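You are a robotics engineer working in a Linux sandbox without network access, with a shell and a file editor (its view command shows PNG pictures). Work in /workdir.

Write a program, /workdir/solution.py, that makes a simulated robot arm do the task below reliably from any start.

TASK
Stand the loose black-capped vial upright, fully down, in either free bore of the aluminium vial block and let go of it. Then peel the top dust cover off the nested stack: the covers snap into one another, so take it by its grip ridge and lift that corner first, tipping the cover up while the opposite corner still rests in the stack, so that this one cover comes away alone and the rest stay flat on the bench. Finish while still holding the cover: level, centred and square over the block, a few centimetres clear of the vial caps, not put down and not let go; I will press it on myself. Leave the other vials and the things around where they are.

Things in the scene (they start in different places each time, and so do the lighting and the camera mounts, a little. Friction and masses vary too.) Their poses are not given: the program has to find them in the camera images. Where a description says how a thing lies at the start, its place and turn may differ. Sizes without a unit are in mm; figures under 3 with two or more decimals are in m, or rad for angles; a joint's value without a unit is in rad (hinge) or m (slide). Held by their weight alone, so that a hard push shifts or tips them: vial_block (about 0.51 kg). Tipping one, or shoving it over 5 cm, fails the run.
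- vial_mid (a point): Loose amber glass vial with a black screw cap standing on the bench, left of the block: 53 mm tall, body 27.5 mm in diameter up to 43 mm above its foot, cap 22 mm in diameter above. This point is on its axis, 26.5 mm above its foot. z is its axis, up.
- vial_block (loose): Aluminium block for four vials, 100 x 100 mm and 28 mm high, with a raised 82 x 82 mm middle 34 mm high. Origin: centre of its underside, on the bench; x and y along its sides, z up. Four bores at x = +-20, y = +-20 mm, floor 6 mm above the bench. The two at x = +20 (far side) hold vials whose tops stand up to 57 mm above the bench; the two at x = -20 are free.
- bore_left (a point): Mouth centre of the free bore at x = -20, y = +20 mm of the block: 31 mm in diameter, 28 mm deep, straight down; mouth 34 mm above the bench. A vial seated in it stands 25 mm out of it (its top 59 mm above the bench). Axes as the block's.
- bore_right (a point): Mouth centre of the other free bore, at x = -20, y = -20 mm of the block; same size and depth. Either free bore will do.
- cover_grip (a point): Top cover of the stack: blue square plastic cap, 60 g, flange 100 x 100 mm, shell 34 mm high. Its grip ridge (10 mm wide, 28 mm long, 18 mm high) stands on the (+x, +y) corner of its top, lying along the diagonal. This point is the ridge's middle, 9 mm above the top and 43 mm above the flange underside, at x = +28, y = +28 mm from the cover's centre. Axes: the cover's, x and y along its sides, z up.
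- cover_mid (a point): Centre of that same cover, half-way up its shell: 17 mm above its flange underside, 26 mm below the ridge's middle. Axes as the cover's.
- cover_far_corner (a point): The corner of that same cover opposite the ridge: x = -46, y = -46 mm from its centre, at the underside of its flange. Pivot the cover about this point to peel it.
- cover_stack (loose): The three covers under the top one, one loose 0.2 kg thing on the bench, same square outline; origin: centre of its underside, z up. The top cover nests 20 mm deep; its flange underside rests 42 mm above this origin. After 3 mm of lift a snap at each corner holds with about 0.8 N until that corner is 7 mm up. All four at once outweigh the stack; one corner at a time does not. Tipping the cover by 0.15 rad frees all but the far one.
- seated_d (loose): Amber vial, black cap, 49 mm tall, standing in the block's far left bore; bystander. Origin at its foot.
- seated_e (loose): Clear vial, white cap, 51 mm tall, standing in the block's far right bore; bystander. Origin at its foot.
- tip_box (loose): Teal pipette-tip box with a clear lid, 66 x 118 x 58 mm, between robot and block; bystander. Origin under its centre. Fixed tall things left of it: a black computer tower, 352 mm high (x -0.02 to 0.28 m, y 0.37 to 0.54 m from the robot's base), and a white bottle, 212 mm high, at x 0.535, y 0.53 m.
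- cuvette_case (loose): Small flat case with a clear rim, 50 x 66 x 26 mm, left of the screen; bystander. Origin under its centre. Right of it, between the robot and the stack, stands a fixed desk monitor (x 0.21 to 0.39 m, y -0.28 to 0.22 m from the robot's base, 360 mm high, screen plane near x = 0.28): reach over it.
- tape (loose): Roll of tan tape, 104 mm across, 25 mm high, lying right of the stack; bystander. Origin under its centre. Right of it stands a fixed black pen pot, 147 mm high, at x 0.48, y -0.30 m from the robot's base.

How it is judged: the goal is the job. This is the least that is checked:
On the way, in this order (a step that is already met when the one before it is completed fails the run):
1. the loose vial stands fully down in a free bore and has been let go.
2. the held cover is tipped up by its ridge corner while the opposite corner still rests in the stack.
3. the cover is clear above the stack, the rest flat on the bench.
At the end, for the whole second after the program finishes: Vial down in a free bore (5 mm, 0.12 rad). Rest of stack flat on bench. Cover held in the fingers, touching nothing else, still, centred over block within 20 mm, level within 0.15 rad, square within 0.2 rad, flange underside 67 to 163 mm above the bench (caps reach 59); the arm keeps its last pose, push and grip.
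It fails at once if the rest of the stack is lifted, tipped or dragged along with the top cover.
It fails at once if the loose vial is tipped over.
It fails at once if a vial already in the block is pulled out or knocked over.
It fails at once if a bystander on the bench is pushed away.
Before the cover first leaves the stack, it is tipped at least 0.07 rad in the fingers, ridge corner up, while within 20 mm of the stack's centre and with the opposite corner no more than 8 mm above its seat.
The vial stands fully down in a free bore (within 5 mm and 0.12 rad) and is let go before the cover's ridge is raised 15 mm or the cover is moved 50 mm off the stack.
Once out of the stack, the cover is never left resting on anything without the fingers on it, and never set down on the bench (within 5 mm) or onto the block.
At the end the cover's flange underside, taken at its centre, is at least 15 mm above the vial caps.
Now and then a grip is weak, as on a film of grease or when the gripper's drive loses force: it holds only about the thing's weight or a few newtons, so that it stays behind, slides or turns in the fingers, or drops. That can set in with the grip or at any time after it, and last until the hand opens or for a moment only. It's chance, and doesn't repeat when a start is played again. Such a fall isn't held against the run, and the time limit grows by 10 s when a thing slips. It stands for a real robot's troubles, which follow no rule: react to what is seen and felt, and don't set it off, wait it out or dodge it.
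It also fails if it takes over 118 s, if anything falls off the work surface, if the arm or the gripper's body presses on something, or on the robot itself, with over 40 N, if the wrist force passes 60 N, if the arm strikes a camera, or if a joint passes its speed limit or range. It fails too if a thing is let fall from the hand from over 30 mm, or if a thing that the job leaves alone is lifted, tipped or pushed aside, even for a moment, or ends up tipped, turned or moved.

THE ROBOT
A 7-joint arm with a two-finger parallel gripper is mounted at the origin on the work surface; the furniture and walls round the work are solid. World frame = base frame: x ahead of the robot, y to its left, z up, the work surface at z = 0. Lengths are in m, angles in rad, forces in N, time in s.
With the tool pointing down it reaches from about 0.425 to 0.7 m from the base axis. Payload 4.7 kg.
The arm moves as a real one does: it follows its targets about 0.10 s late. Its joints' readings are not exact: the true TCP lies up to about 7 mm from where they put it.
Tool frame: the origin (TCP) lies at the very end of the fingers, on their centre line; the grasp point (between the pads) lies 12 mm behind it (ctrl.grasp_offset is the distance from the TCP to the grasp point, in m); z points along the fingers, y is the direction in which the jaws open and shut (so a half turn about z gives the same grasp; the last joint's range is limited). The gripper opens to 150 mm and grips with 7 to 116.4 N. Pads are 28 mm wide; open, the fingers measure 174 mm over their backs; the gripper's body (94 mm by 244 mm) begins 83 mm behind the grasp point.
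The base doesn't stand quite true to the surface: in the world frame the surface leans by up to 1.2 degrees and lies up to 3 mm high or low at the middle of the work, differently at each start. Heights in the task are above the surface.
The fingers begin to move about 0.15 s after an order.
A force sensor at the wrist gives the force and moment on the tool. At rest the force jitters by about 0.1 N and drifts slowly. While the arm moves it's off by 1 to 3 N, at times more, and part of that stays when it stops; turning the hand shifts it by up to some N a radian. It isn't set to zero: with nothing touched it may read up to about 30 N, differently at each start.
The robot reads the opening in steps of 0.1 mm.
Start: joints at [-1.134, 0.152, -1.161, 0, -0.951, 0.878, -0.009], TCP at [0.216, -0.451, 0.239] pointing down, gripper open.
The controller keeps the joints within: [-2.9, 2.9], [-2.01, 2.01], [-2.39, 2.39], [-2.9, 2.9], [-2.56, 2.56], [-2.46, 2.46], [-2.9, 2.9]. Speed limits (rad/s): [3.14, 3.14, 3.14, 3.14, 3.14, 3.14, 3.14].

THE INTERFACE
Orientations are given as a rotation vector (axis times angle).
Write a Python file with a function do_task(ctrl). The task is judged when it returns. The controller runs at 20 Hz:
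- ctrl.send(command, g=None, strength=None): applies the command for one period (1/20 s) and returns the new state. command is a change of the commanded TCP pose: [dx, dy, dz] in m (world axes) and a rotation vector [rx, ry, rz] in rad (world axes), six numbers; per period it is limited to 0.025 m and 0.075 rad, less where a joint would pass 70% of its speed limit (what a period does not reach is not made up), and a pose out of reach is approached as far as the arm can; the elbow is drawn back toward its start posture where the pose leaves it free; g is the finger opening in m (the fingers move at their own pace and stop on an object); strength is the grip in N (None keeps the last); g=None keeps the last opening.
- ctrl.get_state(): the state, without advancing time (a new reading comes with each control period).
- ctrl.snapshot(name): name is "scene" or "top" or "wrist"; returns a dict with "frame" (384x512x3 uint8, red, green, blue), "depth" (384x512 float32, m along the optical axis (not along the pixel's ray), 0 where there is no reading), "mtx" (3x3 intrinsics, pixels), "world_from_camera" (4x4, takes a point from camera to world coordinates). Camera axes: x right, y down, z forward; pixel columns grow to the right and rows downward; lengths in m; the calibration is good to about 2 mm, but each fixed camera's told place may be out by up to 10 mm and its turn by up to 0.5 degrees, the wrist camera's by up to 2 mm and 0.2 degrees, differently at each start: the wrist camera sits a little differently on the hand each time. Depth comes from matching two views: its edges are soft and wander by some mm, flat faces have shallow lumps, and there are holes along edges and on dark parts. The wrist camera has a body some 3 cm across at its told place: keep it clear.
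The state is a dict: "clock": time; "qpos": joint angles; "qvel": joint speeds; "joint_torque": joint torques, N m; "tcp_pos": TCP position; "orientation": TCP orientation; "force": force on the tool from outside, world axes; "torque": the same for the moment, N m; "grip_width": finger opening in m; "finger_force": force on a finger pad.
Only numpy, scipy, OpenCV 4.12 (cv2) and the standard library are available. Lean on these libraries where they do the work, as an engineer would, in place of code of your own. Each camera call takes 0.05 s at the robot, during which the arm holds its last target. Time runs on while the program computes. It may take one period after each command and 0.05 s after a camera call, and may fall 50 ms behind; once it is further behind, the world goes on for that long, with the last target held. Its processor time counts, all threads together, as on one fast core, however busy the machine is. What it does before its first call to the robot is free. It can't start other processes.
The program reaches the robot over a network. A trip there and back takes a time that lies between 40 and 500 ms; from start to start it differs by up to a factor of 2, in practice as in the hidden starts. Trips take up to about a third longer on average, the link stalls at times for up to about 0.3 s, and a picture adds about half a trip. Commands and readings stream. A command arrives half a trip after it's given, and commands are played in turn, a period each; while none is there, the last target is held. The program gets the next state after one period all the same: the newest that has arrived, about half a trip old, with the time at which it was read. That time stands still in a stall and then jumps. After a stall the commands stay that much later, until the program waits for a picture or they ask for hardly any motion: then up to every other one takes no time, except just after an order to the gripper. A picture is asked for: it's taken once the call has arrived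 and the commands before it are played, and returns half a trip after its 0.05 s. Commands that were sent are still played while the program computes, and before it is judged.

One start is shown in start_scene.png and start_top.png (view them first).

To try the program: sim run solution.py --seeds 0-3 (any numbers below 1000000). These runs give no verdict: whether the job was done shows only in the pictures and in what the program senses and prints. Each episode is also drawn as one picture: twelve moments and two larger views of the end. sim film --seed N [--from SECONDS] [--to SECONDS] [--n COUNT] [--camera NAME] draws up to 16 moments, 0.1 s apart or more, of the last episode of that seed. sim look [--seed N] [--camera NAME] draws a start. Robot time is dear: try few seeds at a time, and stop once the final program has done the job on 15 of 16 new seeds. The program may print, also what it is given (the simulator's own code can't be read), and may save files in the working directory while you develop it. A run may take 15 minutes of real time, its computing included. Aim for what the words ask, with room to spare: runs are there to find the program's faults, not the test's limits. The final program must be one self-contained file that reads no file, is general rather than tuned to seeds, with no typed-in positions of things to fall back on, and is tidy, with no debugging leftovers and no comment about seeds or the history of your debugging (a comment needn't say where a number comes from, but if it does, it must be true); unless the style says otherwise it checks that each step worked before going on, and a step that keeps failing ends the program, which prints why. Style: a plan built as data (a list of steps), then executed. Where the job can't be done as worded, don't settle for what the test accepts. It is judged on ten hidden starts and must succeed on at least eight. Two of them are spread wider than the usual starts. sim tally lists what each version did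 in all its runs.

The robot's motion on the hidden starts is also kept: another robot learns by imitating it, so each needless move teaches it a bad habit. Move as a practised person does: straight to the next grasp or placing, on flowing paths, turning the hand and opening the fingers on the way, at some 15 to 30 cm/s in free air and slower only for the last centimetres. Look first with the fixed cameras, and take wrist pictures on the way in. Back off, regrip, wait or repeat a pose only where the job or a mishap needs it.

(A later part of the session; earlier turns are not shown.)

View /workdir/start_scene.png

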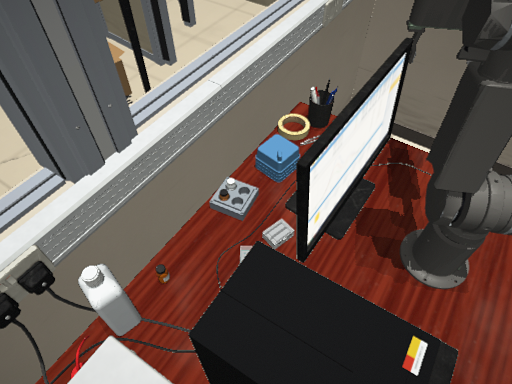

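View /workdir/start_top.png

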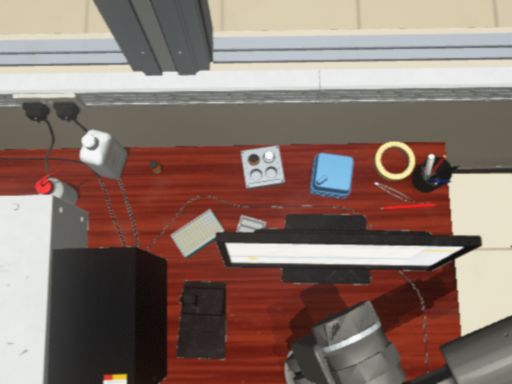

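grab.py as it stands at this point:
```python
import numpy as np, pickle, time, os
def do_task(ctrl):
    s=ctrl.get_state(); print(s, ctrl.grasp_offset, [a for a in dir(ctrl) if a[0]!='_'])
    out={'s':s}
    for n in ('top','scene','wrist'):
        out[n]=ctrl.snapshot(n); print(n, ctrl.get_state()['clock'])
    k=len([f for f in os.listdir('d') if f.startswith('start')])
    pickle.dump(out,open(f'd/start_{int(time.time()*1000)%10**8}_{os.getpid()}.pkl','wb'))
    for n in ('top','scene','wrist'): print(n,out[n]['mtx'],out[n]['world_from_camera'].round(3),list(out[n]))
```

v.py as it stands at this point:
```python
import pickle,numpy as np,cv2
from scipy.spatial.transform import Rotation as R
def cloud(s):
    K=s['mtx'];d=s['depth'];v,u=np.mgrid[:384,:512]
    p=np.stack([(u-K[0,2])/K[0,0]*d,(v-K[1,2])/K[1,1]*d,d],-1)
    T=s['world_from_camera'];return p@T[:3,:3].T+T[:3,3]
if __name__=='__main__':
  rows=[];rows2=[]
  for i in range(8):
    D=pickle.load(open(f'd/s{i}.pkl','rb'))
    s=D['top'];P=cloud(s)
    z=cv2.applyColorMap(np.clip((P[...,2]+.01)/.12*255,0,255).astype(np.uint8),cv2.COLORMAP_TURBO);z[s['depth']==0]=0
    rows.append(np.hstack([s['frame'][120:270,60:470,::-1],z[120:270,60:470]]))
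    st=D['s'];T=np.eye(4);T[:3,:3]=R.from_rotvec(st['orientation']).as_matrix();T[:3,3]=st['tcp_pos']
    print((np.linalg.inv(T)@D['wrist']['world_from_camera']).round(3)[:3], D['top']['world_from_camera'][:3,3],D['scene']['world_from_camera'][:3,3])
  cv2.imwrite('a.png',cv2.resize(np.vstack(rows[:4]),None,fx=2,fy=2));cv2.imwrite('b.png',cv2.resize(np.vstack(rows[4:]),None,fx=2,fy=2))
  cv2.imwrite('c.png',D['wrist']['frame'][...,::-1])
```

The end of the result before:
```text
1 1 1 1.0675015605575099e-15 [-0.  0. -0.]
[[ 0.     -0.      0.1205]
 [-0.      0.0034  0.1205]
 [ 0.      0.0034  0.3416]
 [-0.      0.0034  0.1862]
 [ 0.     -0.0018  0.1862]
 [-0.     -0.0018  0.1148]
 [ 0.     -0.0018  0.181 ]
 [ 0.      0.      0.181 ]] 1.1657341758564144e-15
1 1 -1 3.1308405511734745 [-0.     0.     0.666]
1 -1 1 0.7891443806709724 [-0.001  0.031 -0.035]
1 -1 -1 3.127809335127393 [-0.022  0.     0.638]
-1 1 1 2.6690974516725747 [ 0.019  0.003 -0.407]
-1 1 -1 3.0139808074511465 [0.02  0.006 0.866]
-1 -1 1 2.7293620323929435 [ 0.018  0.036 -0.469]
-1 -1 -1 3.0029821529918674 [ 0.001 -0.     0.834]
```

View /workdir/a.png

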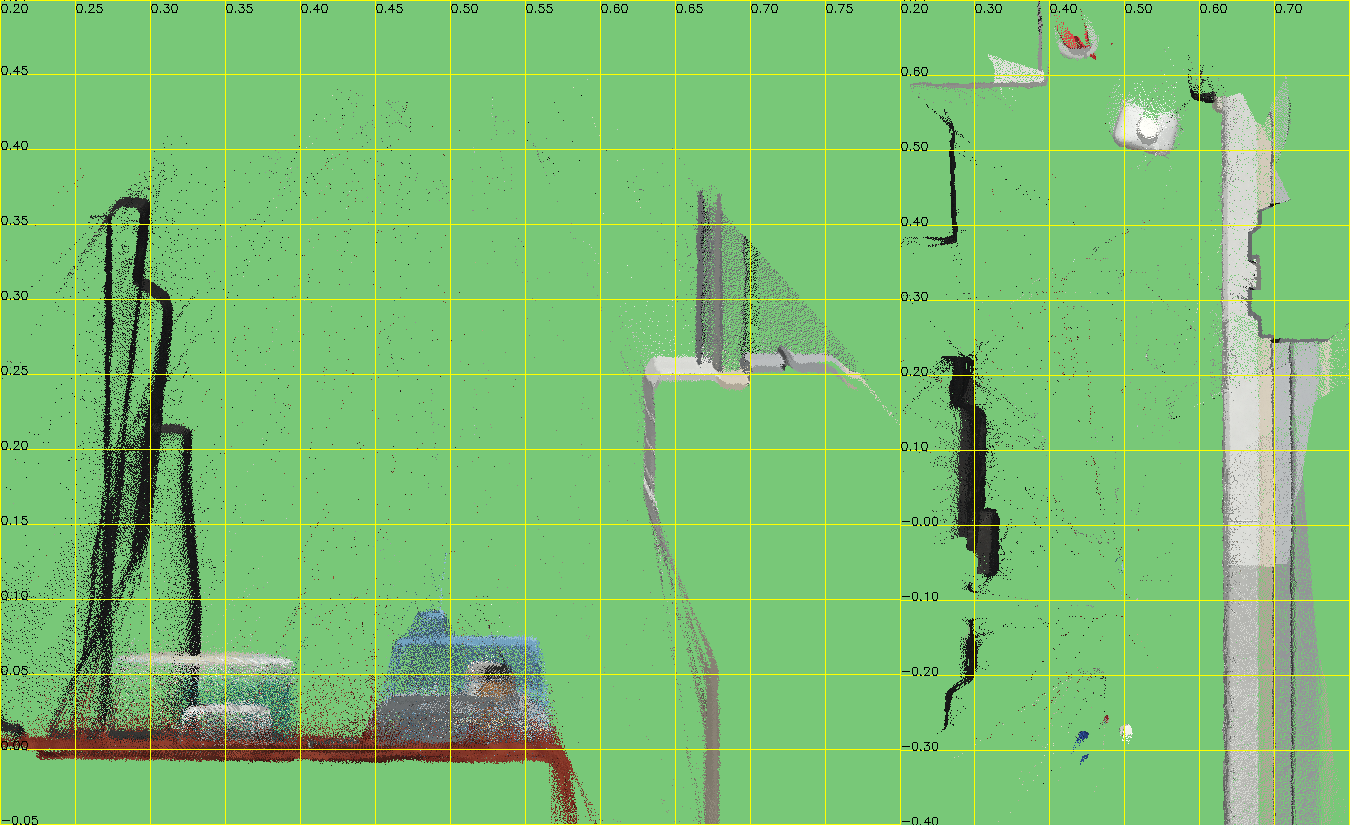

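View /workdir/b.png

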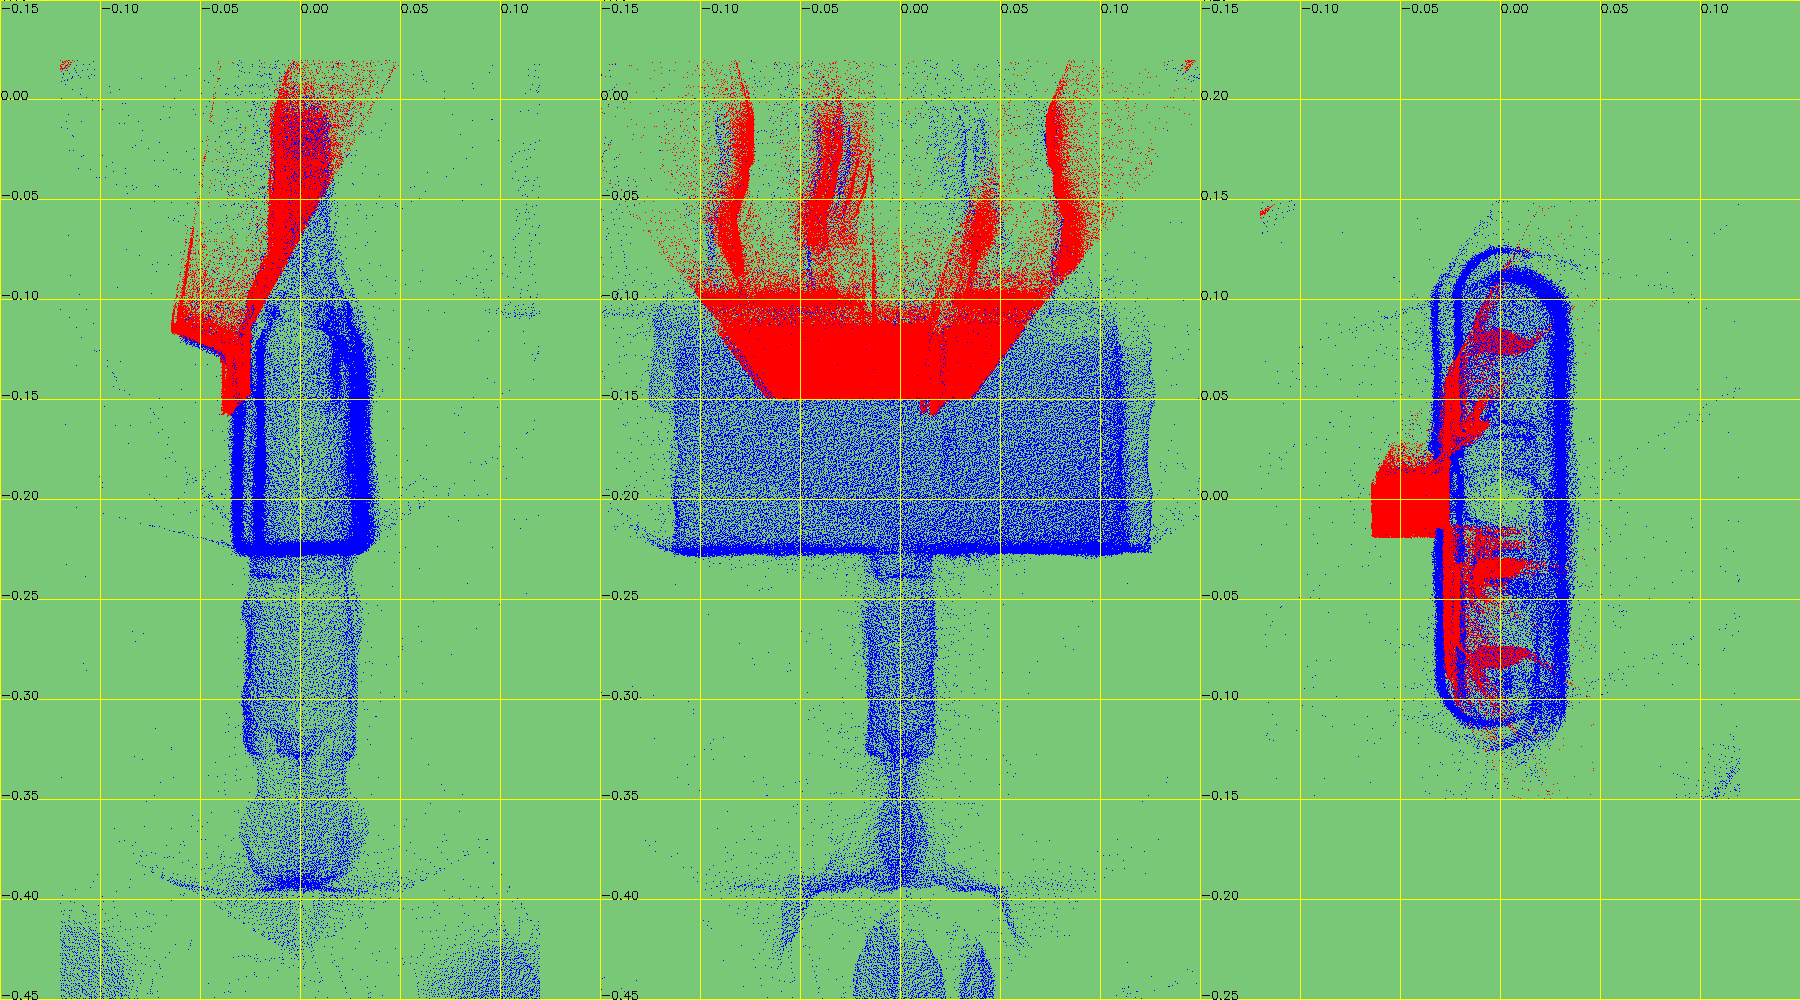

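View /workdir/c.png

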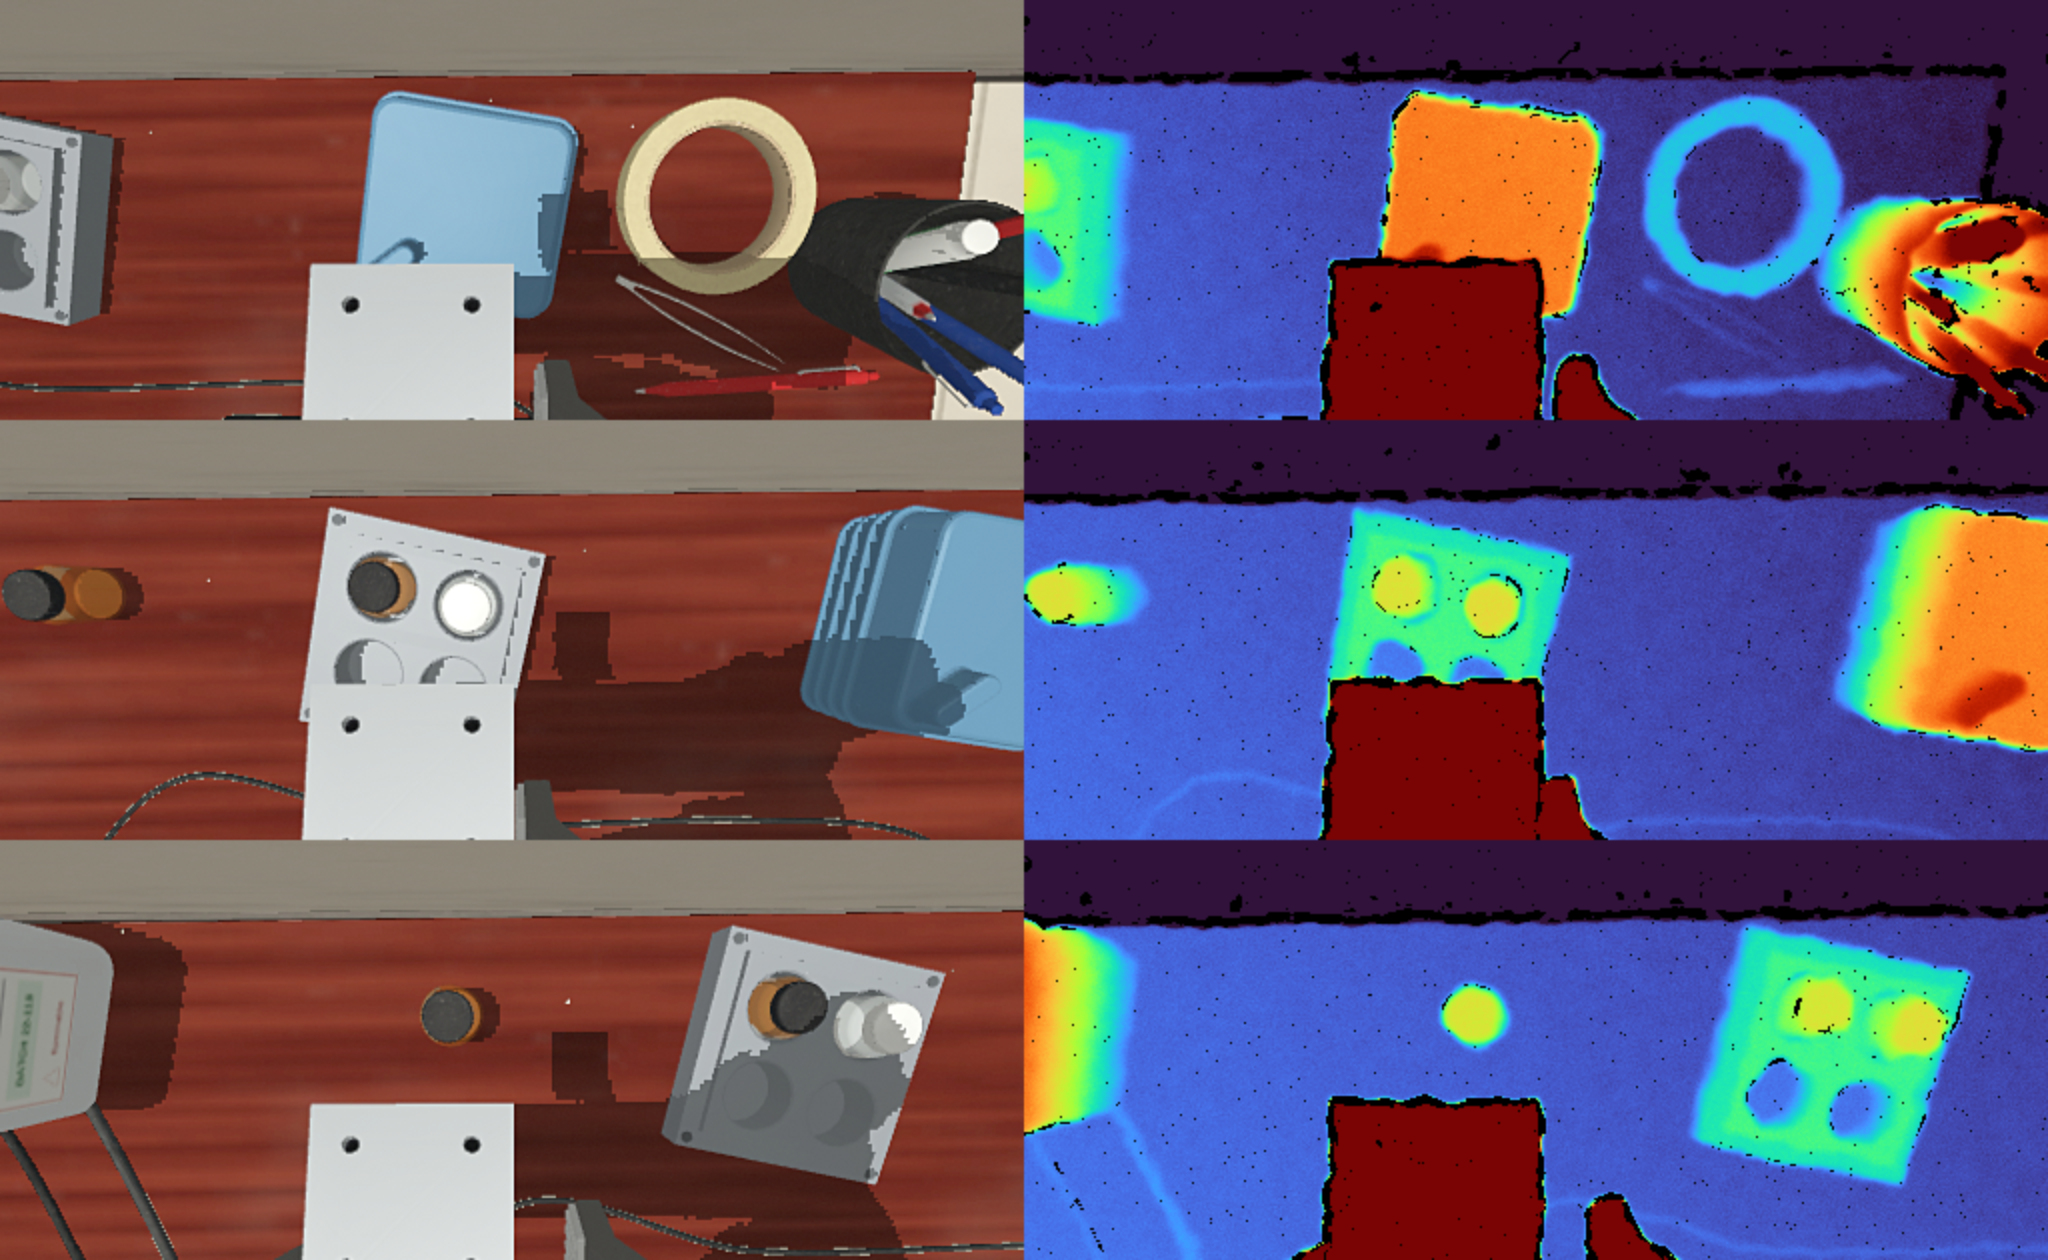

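```bash
cd /workdir; cat > plot.py <<'E'
import numpy as np,cv2
def plot(panels,fn,W=1800,H=260):
    ims=[]
    for title,t,Y in panels:
        Y=np.asarray(Y,float).reshape(len(t),-1);t=np.asarray(t);im=np.full((H,W,3),255,np.uint8)
        lo,hi=np.nanmin(Y),np.nanmax(Y);hi+=1e-9
        X=(60+(t-t.min())/(np.ptp(t))*(W-70)).astype(int)
        for k in np.linspace(lo,hi,5):
            y=int(H-10-(k-lo)/(hi-lo)*(H-30));cv2.line(im,(60,y),(W,y),(220,)*3);cv2.putText(im,f'{k:.3g}',(0,y),0,.4,(0,0,0))
        for k in np.arange(np.ceil(t.min()),t.max()):
            x=int(60+(k-t.min())/np.ptp(t)*(W-70));cv2.line(im,(x,0),(x,H),(220,)*3);cv2.putText(im,f'{k:.0f}',(x,H-1),0,.35,(0,0,0))
        for j in range(Y.shape[1]):
            c=[(0,0,255),(0,160,0),(255,0,0),(0,0,0),(200,0,200),(0,180,220),(200,200,0)][j]
            cv2.polylines(im,[np.c_[X,(H-10-(Y[:,j]-lo)/(hi-lo)*(H-30))].astype(np.int32)],False,c)
        cv2.putText(im,title,(70,14),0,.5,(0,0,0));ims.append(im)
    cv2.imwrite(fn,np.vstack(ims))
E
cat > v5.py <<'E'
from v import *;from plot import plot
log,pics=pickle.load(open('d/ex.pkl','rb'))
t=[s['clock'] for s,c in log];g=lambda k:np.array([s[k] for s,c in log])
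plot([('pos',t,g('tcp_pos')),('qvel',t,g('qvel')),('force',t,g('force')),('tq',t,g('torque')),('w',t,g('grip_width')),('jt',t,g('joint_torque'))],'a.png')
for s,c in log:
    if 28<s['clock']<31.5: print(round(s['clock'],2),((s['tcp_pos']-c-[-.001,-.0065,.0091])*1e3).round(1),s['qpos'].round(4))
L=[]
for i in range(8):
    f=pickle.load(open(f'd/s{i}.pkl','rb'))['wrist']['frame'][...,::-1]
    L.append(cv2.resize(np.hstack([f[205:295,60:140],f[205:295,330:410]]),None,fx=4,fy=4,interpolation=0))
cv2.imwrite('b.png',np.vstack([np.hstack(L[i:i+2]) for i in range(0,8,2)]))
for i in range(8): print(pickle.load(open(f'd/s{i}.pkl','rb'))['wrist']['mtx'][:2].ravel().round(1))
E
python3 v5.py
```

View /workdir/a.png

View /workdir/b.png

```text
28.06 [  0.1 -62.4   3.3] [ 0.4711  0.1803 -1.3752 -0.0119 -0.8742  0.6945  0.4786]
28.11 [  0.1 -59.7   3.1] [ 0.4883  0.1926 -1.3631 -0.0128 -0.8701  0.6986  0.4953]
28.15 [  0.  -57.7   3. ] [ 0.5023  0.2032 -1.3526 -0.0131 -0.8667  0.7022  0.5088]
28.2 [ -0.2 -53.2   2.7] [ 0.5189  0.2159 -1.3398 -0.0134 -0.8626  0.7067  0.5245]
28.24 [ -0.5 -49.3   2.5] [ 0.5325  0.2265 -1.329  -0.0136 -0.8591  0.7105  0.5371]
28.29 [ -0.8 -42.8   2. ] [ 0.5485  0.2374 -1.3183 -0.0139 -0.8555  0.7119  0.5487]
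28.34 [ -1.7 -35.7   1.9] [ 0.5631  0.245  -1.3103 -0.0132 -0.8532  0.711   0.5573]
28.37 [ -1.6 -33.8   2.1] [ 0.5677  0.2493 -1.3051 -0.0139 -0.8518  0.7139  0.5605]
28.42 [ -1.2 -30.2   2. ] [ 0.5737  0.2594 -1.2939 -0.015  -0.8486  0.7221  0.5695]
28.42 [ -1.2 -30.2   2. ] [ 0.5737  0.2594 -1.2939 -0.015  -0.8486  0.7221  0.5695]
28.42 [ -1.2 -30.2   2. ] [ 0.5737  0.2594 -1.2939 -0.015  -0.8486  0.7221  0.5695]
28.42 [ -1.2 -30.2   2. ] [ 0.5737  0.2594 -1.2939 -0.015  -0.8486  0.7221  0.5695]
28.42 [ -1.2 -30.2   2. ] [ 0.5737  0.2594 -1.2939 -0.015  -0.8486  0.7221  0.5695]
28.66 [-0.3 -6.   0.1] [ 0.61    0.3023 -1.2483 -0.0159 -0.8351  0.7415  0.6139]
28.75 [-1.8  0.9 -0.1] [ 0.6211  0.307  -1.2432 -0.0154 -0.8337  0.7404  0.6181]
28.79 [-0.8 -0.3  0.1] [ 0.6191  0.3073 -1.2425 -0.0162 -0.8337  0.7411  0.6176]
28.84 [-0.  -1.9  0.2] [ 0.6162  0.3074 -1.2422 -0.0166 -0.8338  0.7421  0.6185]
28.89 [ 0.2 -3.2  0.2] [ 0.6141  0.3083 -1.241  -0.0166 -0.8337  0.7449  0.62  ]
30.5 [-2.3  3.4 -0.4] [ 0.6261  0.312  -1.2369 -0.0165 -0.8339  0.7436  0.6248]
30.55 [-2.3  3.3 -1.8] [ 0.6261  0.312  -1.2369 -0.0166 -0.8339  0.7436  0.6248]
30.6 [-2.3  3.3 -3.9] [ 0.6261  0.312  -1.2369 -0.0166 -0.8339  0.7436  0.6248]
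30.64 [-2.3  3.3 -6.8] [ 0.6261  0.312  -1.2369 -0.0165 -0.8339  0.7436  0.6248]
30.69 [ -2.3   3.3 -10.5] [ 0.6261  0.312  -1.2369 -0.0166 -0.8339  0.7436  0.6248]
30.72 [ -2.3   3.3 -14.8] [ 0.6261  0.312  -1.2369 -0.0166 -0.8339  0.7436  0.6248]
30.76 [ -2.3   3.4 -19.8] [ 0.6261  0.312  -1.2369 -0.0165 -0.8339  0.7436  0.6248]
30.81 [ -2.2   3.4 -25.3] [ 0.6261  0.3122 -1.2362 -0.0166 -0.8344  0.7436  0.6248]
30.9 [ -1.2   4.1 -29.4] [ 0.626   0.313  -1.2303 -0.0165 -0.8359  0.745   0.6248]
30.93 [ -1.    3.9 -34.7] [ 0.6254  0.3134 -1.2266 -0.0165 -0.8368  0.7482  0.6248]
30.94 [ -0.9   3.7 -41.5] [ 0.6252  0.3134 -1.2256 -0.0165 -0.8371  0.7492  0.6246]
30.99 [ -0.7   2.5 -46.5] [ 0.6233  0.3143 -1.2181 -0.0165 -0.8391  0.7567  0.6233]
31.09 [  0.3   1.1 -47.1] [ 0.6184  0.3164 -1.1984 -0.0143 -0.8433  0.7743  0.6205]
31.14 [  0.1   0.8 -51.5] [ 0.6161  0.3181 -1.1866 -0.0116 -0.8459  0.7851  0.6189]
31.2 [ -0.1   0.4 -54.3] [ 0.6131  0.3207 -1.1697 -0.0084 -0.8497  0.8004  0.6169]
31.25 [  0.2   0.2 -57.2] [ 0.6105  0.3232 -1.1525 -0.0059 -0.8529  0.815   0.6151]
31.27 [  0.3   0.2 -64.3] [ 0.6097  0.3242 -1.1464 -0.005  -0.8539  0.8202  0.6144]
31.32 [  0.5   0.1 -66.9] [ 0.6072  0.3275 -1.1266 -0.0023 -0.8573  0.8368  0.6125]
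31.37 [  0.6   0.1 -69.3] [ 6.0470e-01  3.3140e-01 -1.1052e+00  7.0000e-04 -8.6090e-01  8.5490e-01
  6.1060e-01]
31.45 [  0.7   0.  -65.9] [ 0.6004  0.3393 -1.0657  0.006  -0.8666  0.8883  0.6075]
31.49 [  0.7   0.1 -68.8] [ 0.5982  0.344  -1.0442  0.0088 -0.8692  0.9065  0.6059]
[329.7   0.  257.4   0.  329.7 197.4]
[329.7   0.  257.4   0.  329.7 197.4]
[329.7   0.  257.4   0.  329.7 197.4]
[329.7   0.  257.4   0.  329.7 197.4]
[329.7   0.  257.4   0.  329.7 197.4]
[329.7   0.  257.4   0.  329.7 197.4]
[329.7   0.  257.4   0.  329.7 197.4]
[329.7   0.  257.4   0.  329.7 197.4]
```

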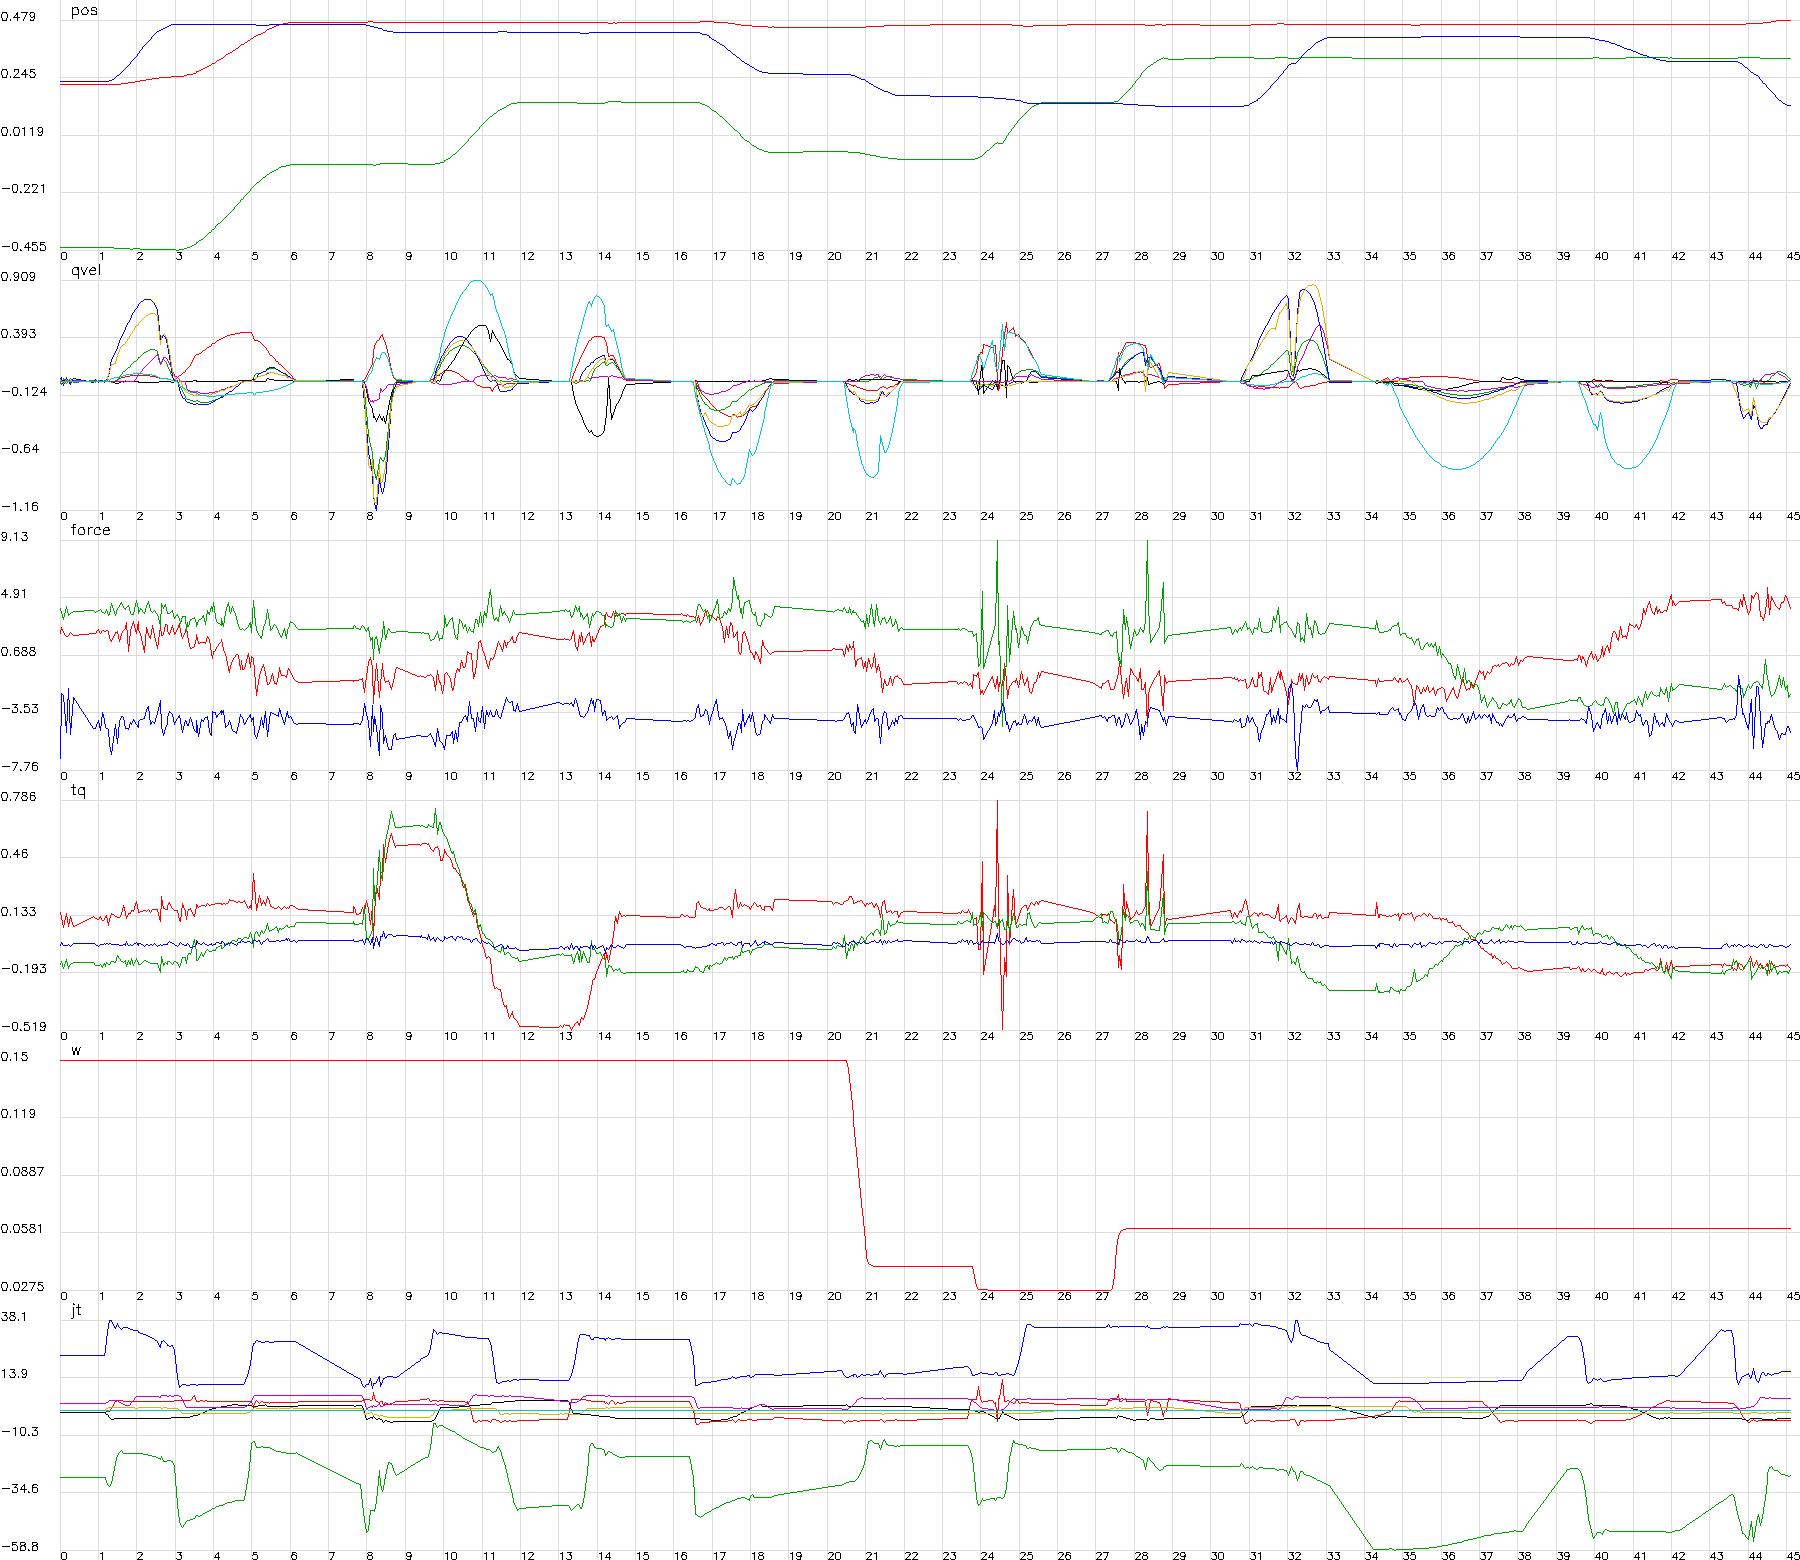

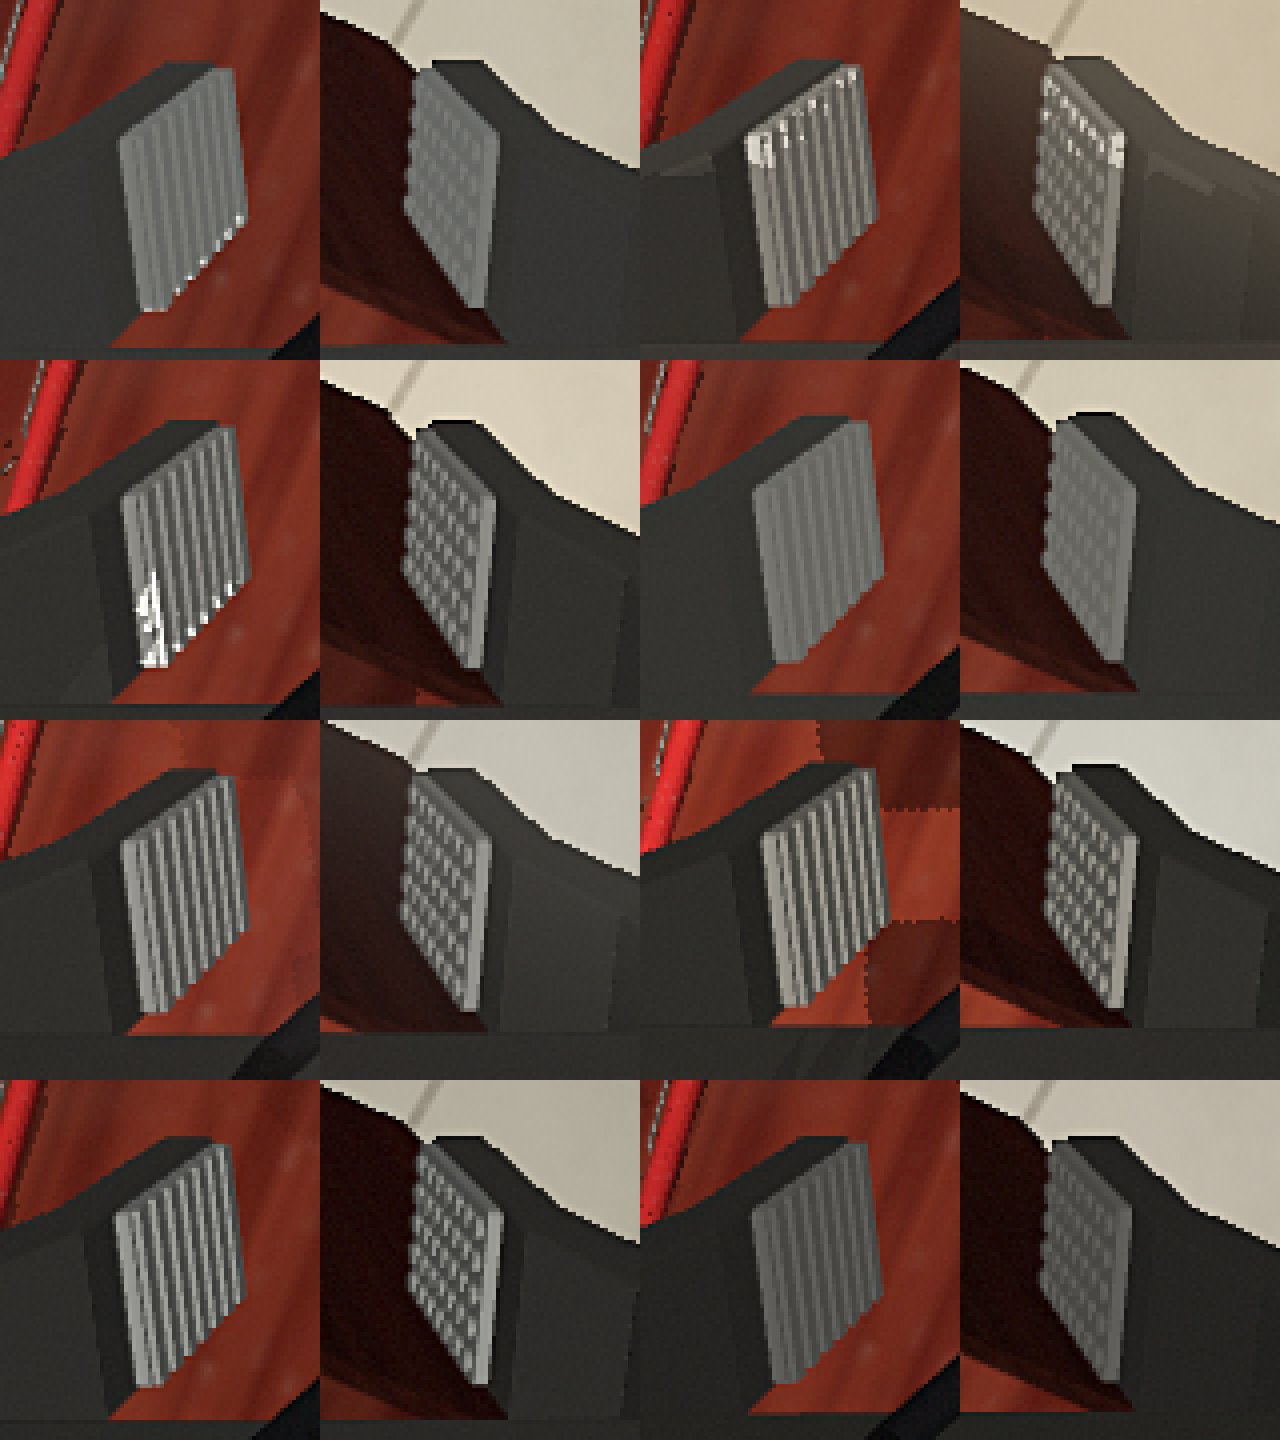

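```bash
cd /workdir; for s in $(seq 8 27); do sim run grab.py --seeds $s >/dev/null; mv d/start_* d/s$s.pkl; done
cat > v6.py <<'E'
from v import *
L=[];M=[]
for i in range(28):
    D=pickle.load(open(f'd/s{i}.pkl','rb'));print(i,D['s']['tcp_pos'].round(4),D['s']['qpos'].round(3))
    f=D['top']['frame'][130:250,70:450,::-1].copy();cv2.putText(f,str(i),(2,115),0,.5,(0,255,0));L.append(f)
cv2.imwrite('a.png',cv2.resize(np.vstack([np.hstack(L[i:i+4]) for i in range(0,28,4)]),None,fx=1.35,fy=1.35))
E
python3 v6.py
```

View /workdir/a.png

```text
0 [ 0.2166 -0.4446  0.2294] [-1.131  0.159 -1.172  0.005 -0.956  0.876 -0.009]
1 [ 0.2134 -0.4482  0.2346] [-1.14   0.158 -1.161  0.004 -0.956  0.882 -0.009]
2 [ 0.2185 -0.4463  0.2346] [-1.129  0.158 -1.161  0.004 -0.956  0.88  -0.009]
3 [ 0.2177 -0.4447  0.2295] [-1.129  0.159 -1.172  0.004 -0.956  0.875 -0.011]
4 [ 0.2129 -0.4473  0.2294] [-1.14   0.159 -1.172  0.004 -0.956  0.874 -0.009]
5 [ 0.217  -0.4431  0.2295] [-1.129  0.159 -1.172  0.004 -0.956  0.879 -0.009]
6 [ 0.2127 -0.4469  0.2294] [-1.14   0.159 -1.172  0.004 -0.956  0.875 -0.009]
7 [ 0.2174 -0.444   0.2294] [-1.129  0.159 -1.172  0.004 -0.956  0.876 -0.01 ]
8 [ 0.2128 -0.4469  0.2294] [-1.14   0.159 -1.172  0.005 -0.956  0.875 -0.009]
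9 [ 0.2128 -0.4471  0.2294] [-1.14   0.159 -1.172  0.004 -0.956  0.874 -0.009]
10 [ 0.2125 -0.4462  0.2294] [-1.14   0.159 -1.172  0.005 -0.956  0.877 -0.009]
11 [ 0.2161 -0.4456  0.2294] [-1.133  0.159 -1.172  0.004 -0.956  0.874 -0.009]
12 [ 0.2172 -0.445   0.2294] [-1.13   0.159 -1.172  0.005 -0.956  0.875 -0.009]
13 [ 0.2126 -0.4465  0.2294] [-1.14   0.159 -1.172  0.004 -0.956  0.876 -0.009]
14 [ 0.2164 -0.4455  0.2294] [-1.132  0.159 -1.172  0.005 -0.956  0.874 -0.009]
15 [ 0.2173 -0.4438  0.2294] [-1.129  0.159 -1.172  0.004 -0.956  0.877 -0.009]
16 [ 0.2129 -0.447   0.2294] [-1.14   0.159 -1.172  0.005 -0.956  0.875 -0.009]
17 [ 0.2173 -0.4439  0.2294] [-1.129  0.159 -1.172  0.004 -0.956  0.877 -0.009]
18 [ 0.2178 -0.4448  0.2294] [-1.129  0.159 -1.172  0.004 -0.956  0.874 -0.01 ]
19 [ 0.2177 -0.4447  0.2294] [-1.129  0.159 -1.172  0.004 -0.956  0.875 -0.01 ]
20 [ 0.2177 -0.4495  0.2345] [-1.133  0.158 -1.161  0.004 -0.956  0.874 -0.009]
21 [ 0.2128 -0.4469  0.2295] [-1.14   0.159 -1.172  0.005 -0.956  0.875 -0.009]
22 [ 0.213  -0.4473  0.2294] [-1.14   0.159 -1.172  0.005 -0.956  0.874 -0.009]
23 [ 0.2152 -0.4463  0.2294] [-1.135  0.159 -1.172  0.004 -0.956  0.874 -0.009]
24 [ 0.2184 -0.446   0.2346] [-1.129  0.158 -1.161  0.004 -0.956  0.881 -0.011]
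25 [ 0.2128 -0.4471  0.2294] [-1.14   0.159 -1.172  0.004 -0.956  0.874 -0.009]
26 [ 0.2128 -0.4471  0.2295] [-1.14   0.159 -1.172  0.004 -0.956  0.875 -0.009]
27 [ 0.2183 -0.4459  0.2346] [-1.129  0.158 -1.161  0.004 -0.956  0.881 -0.011]
```

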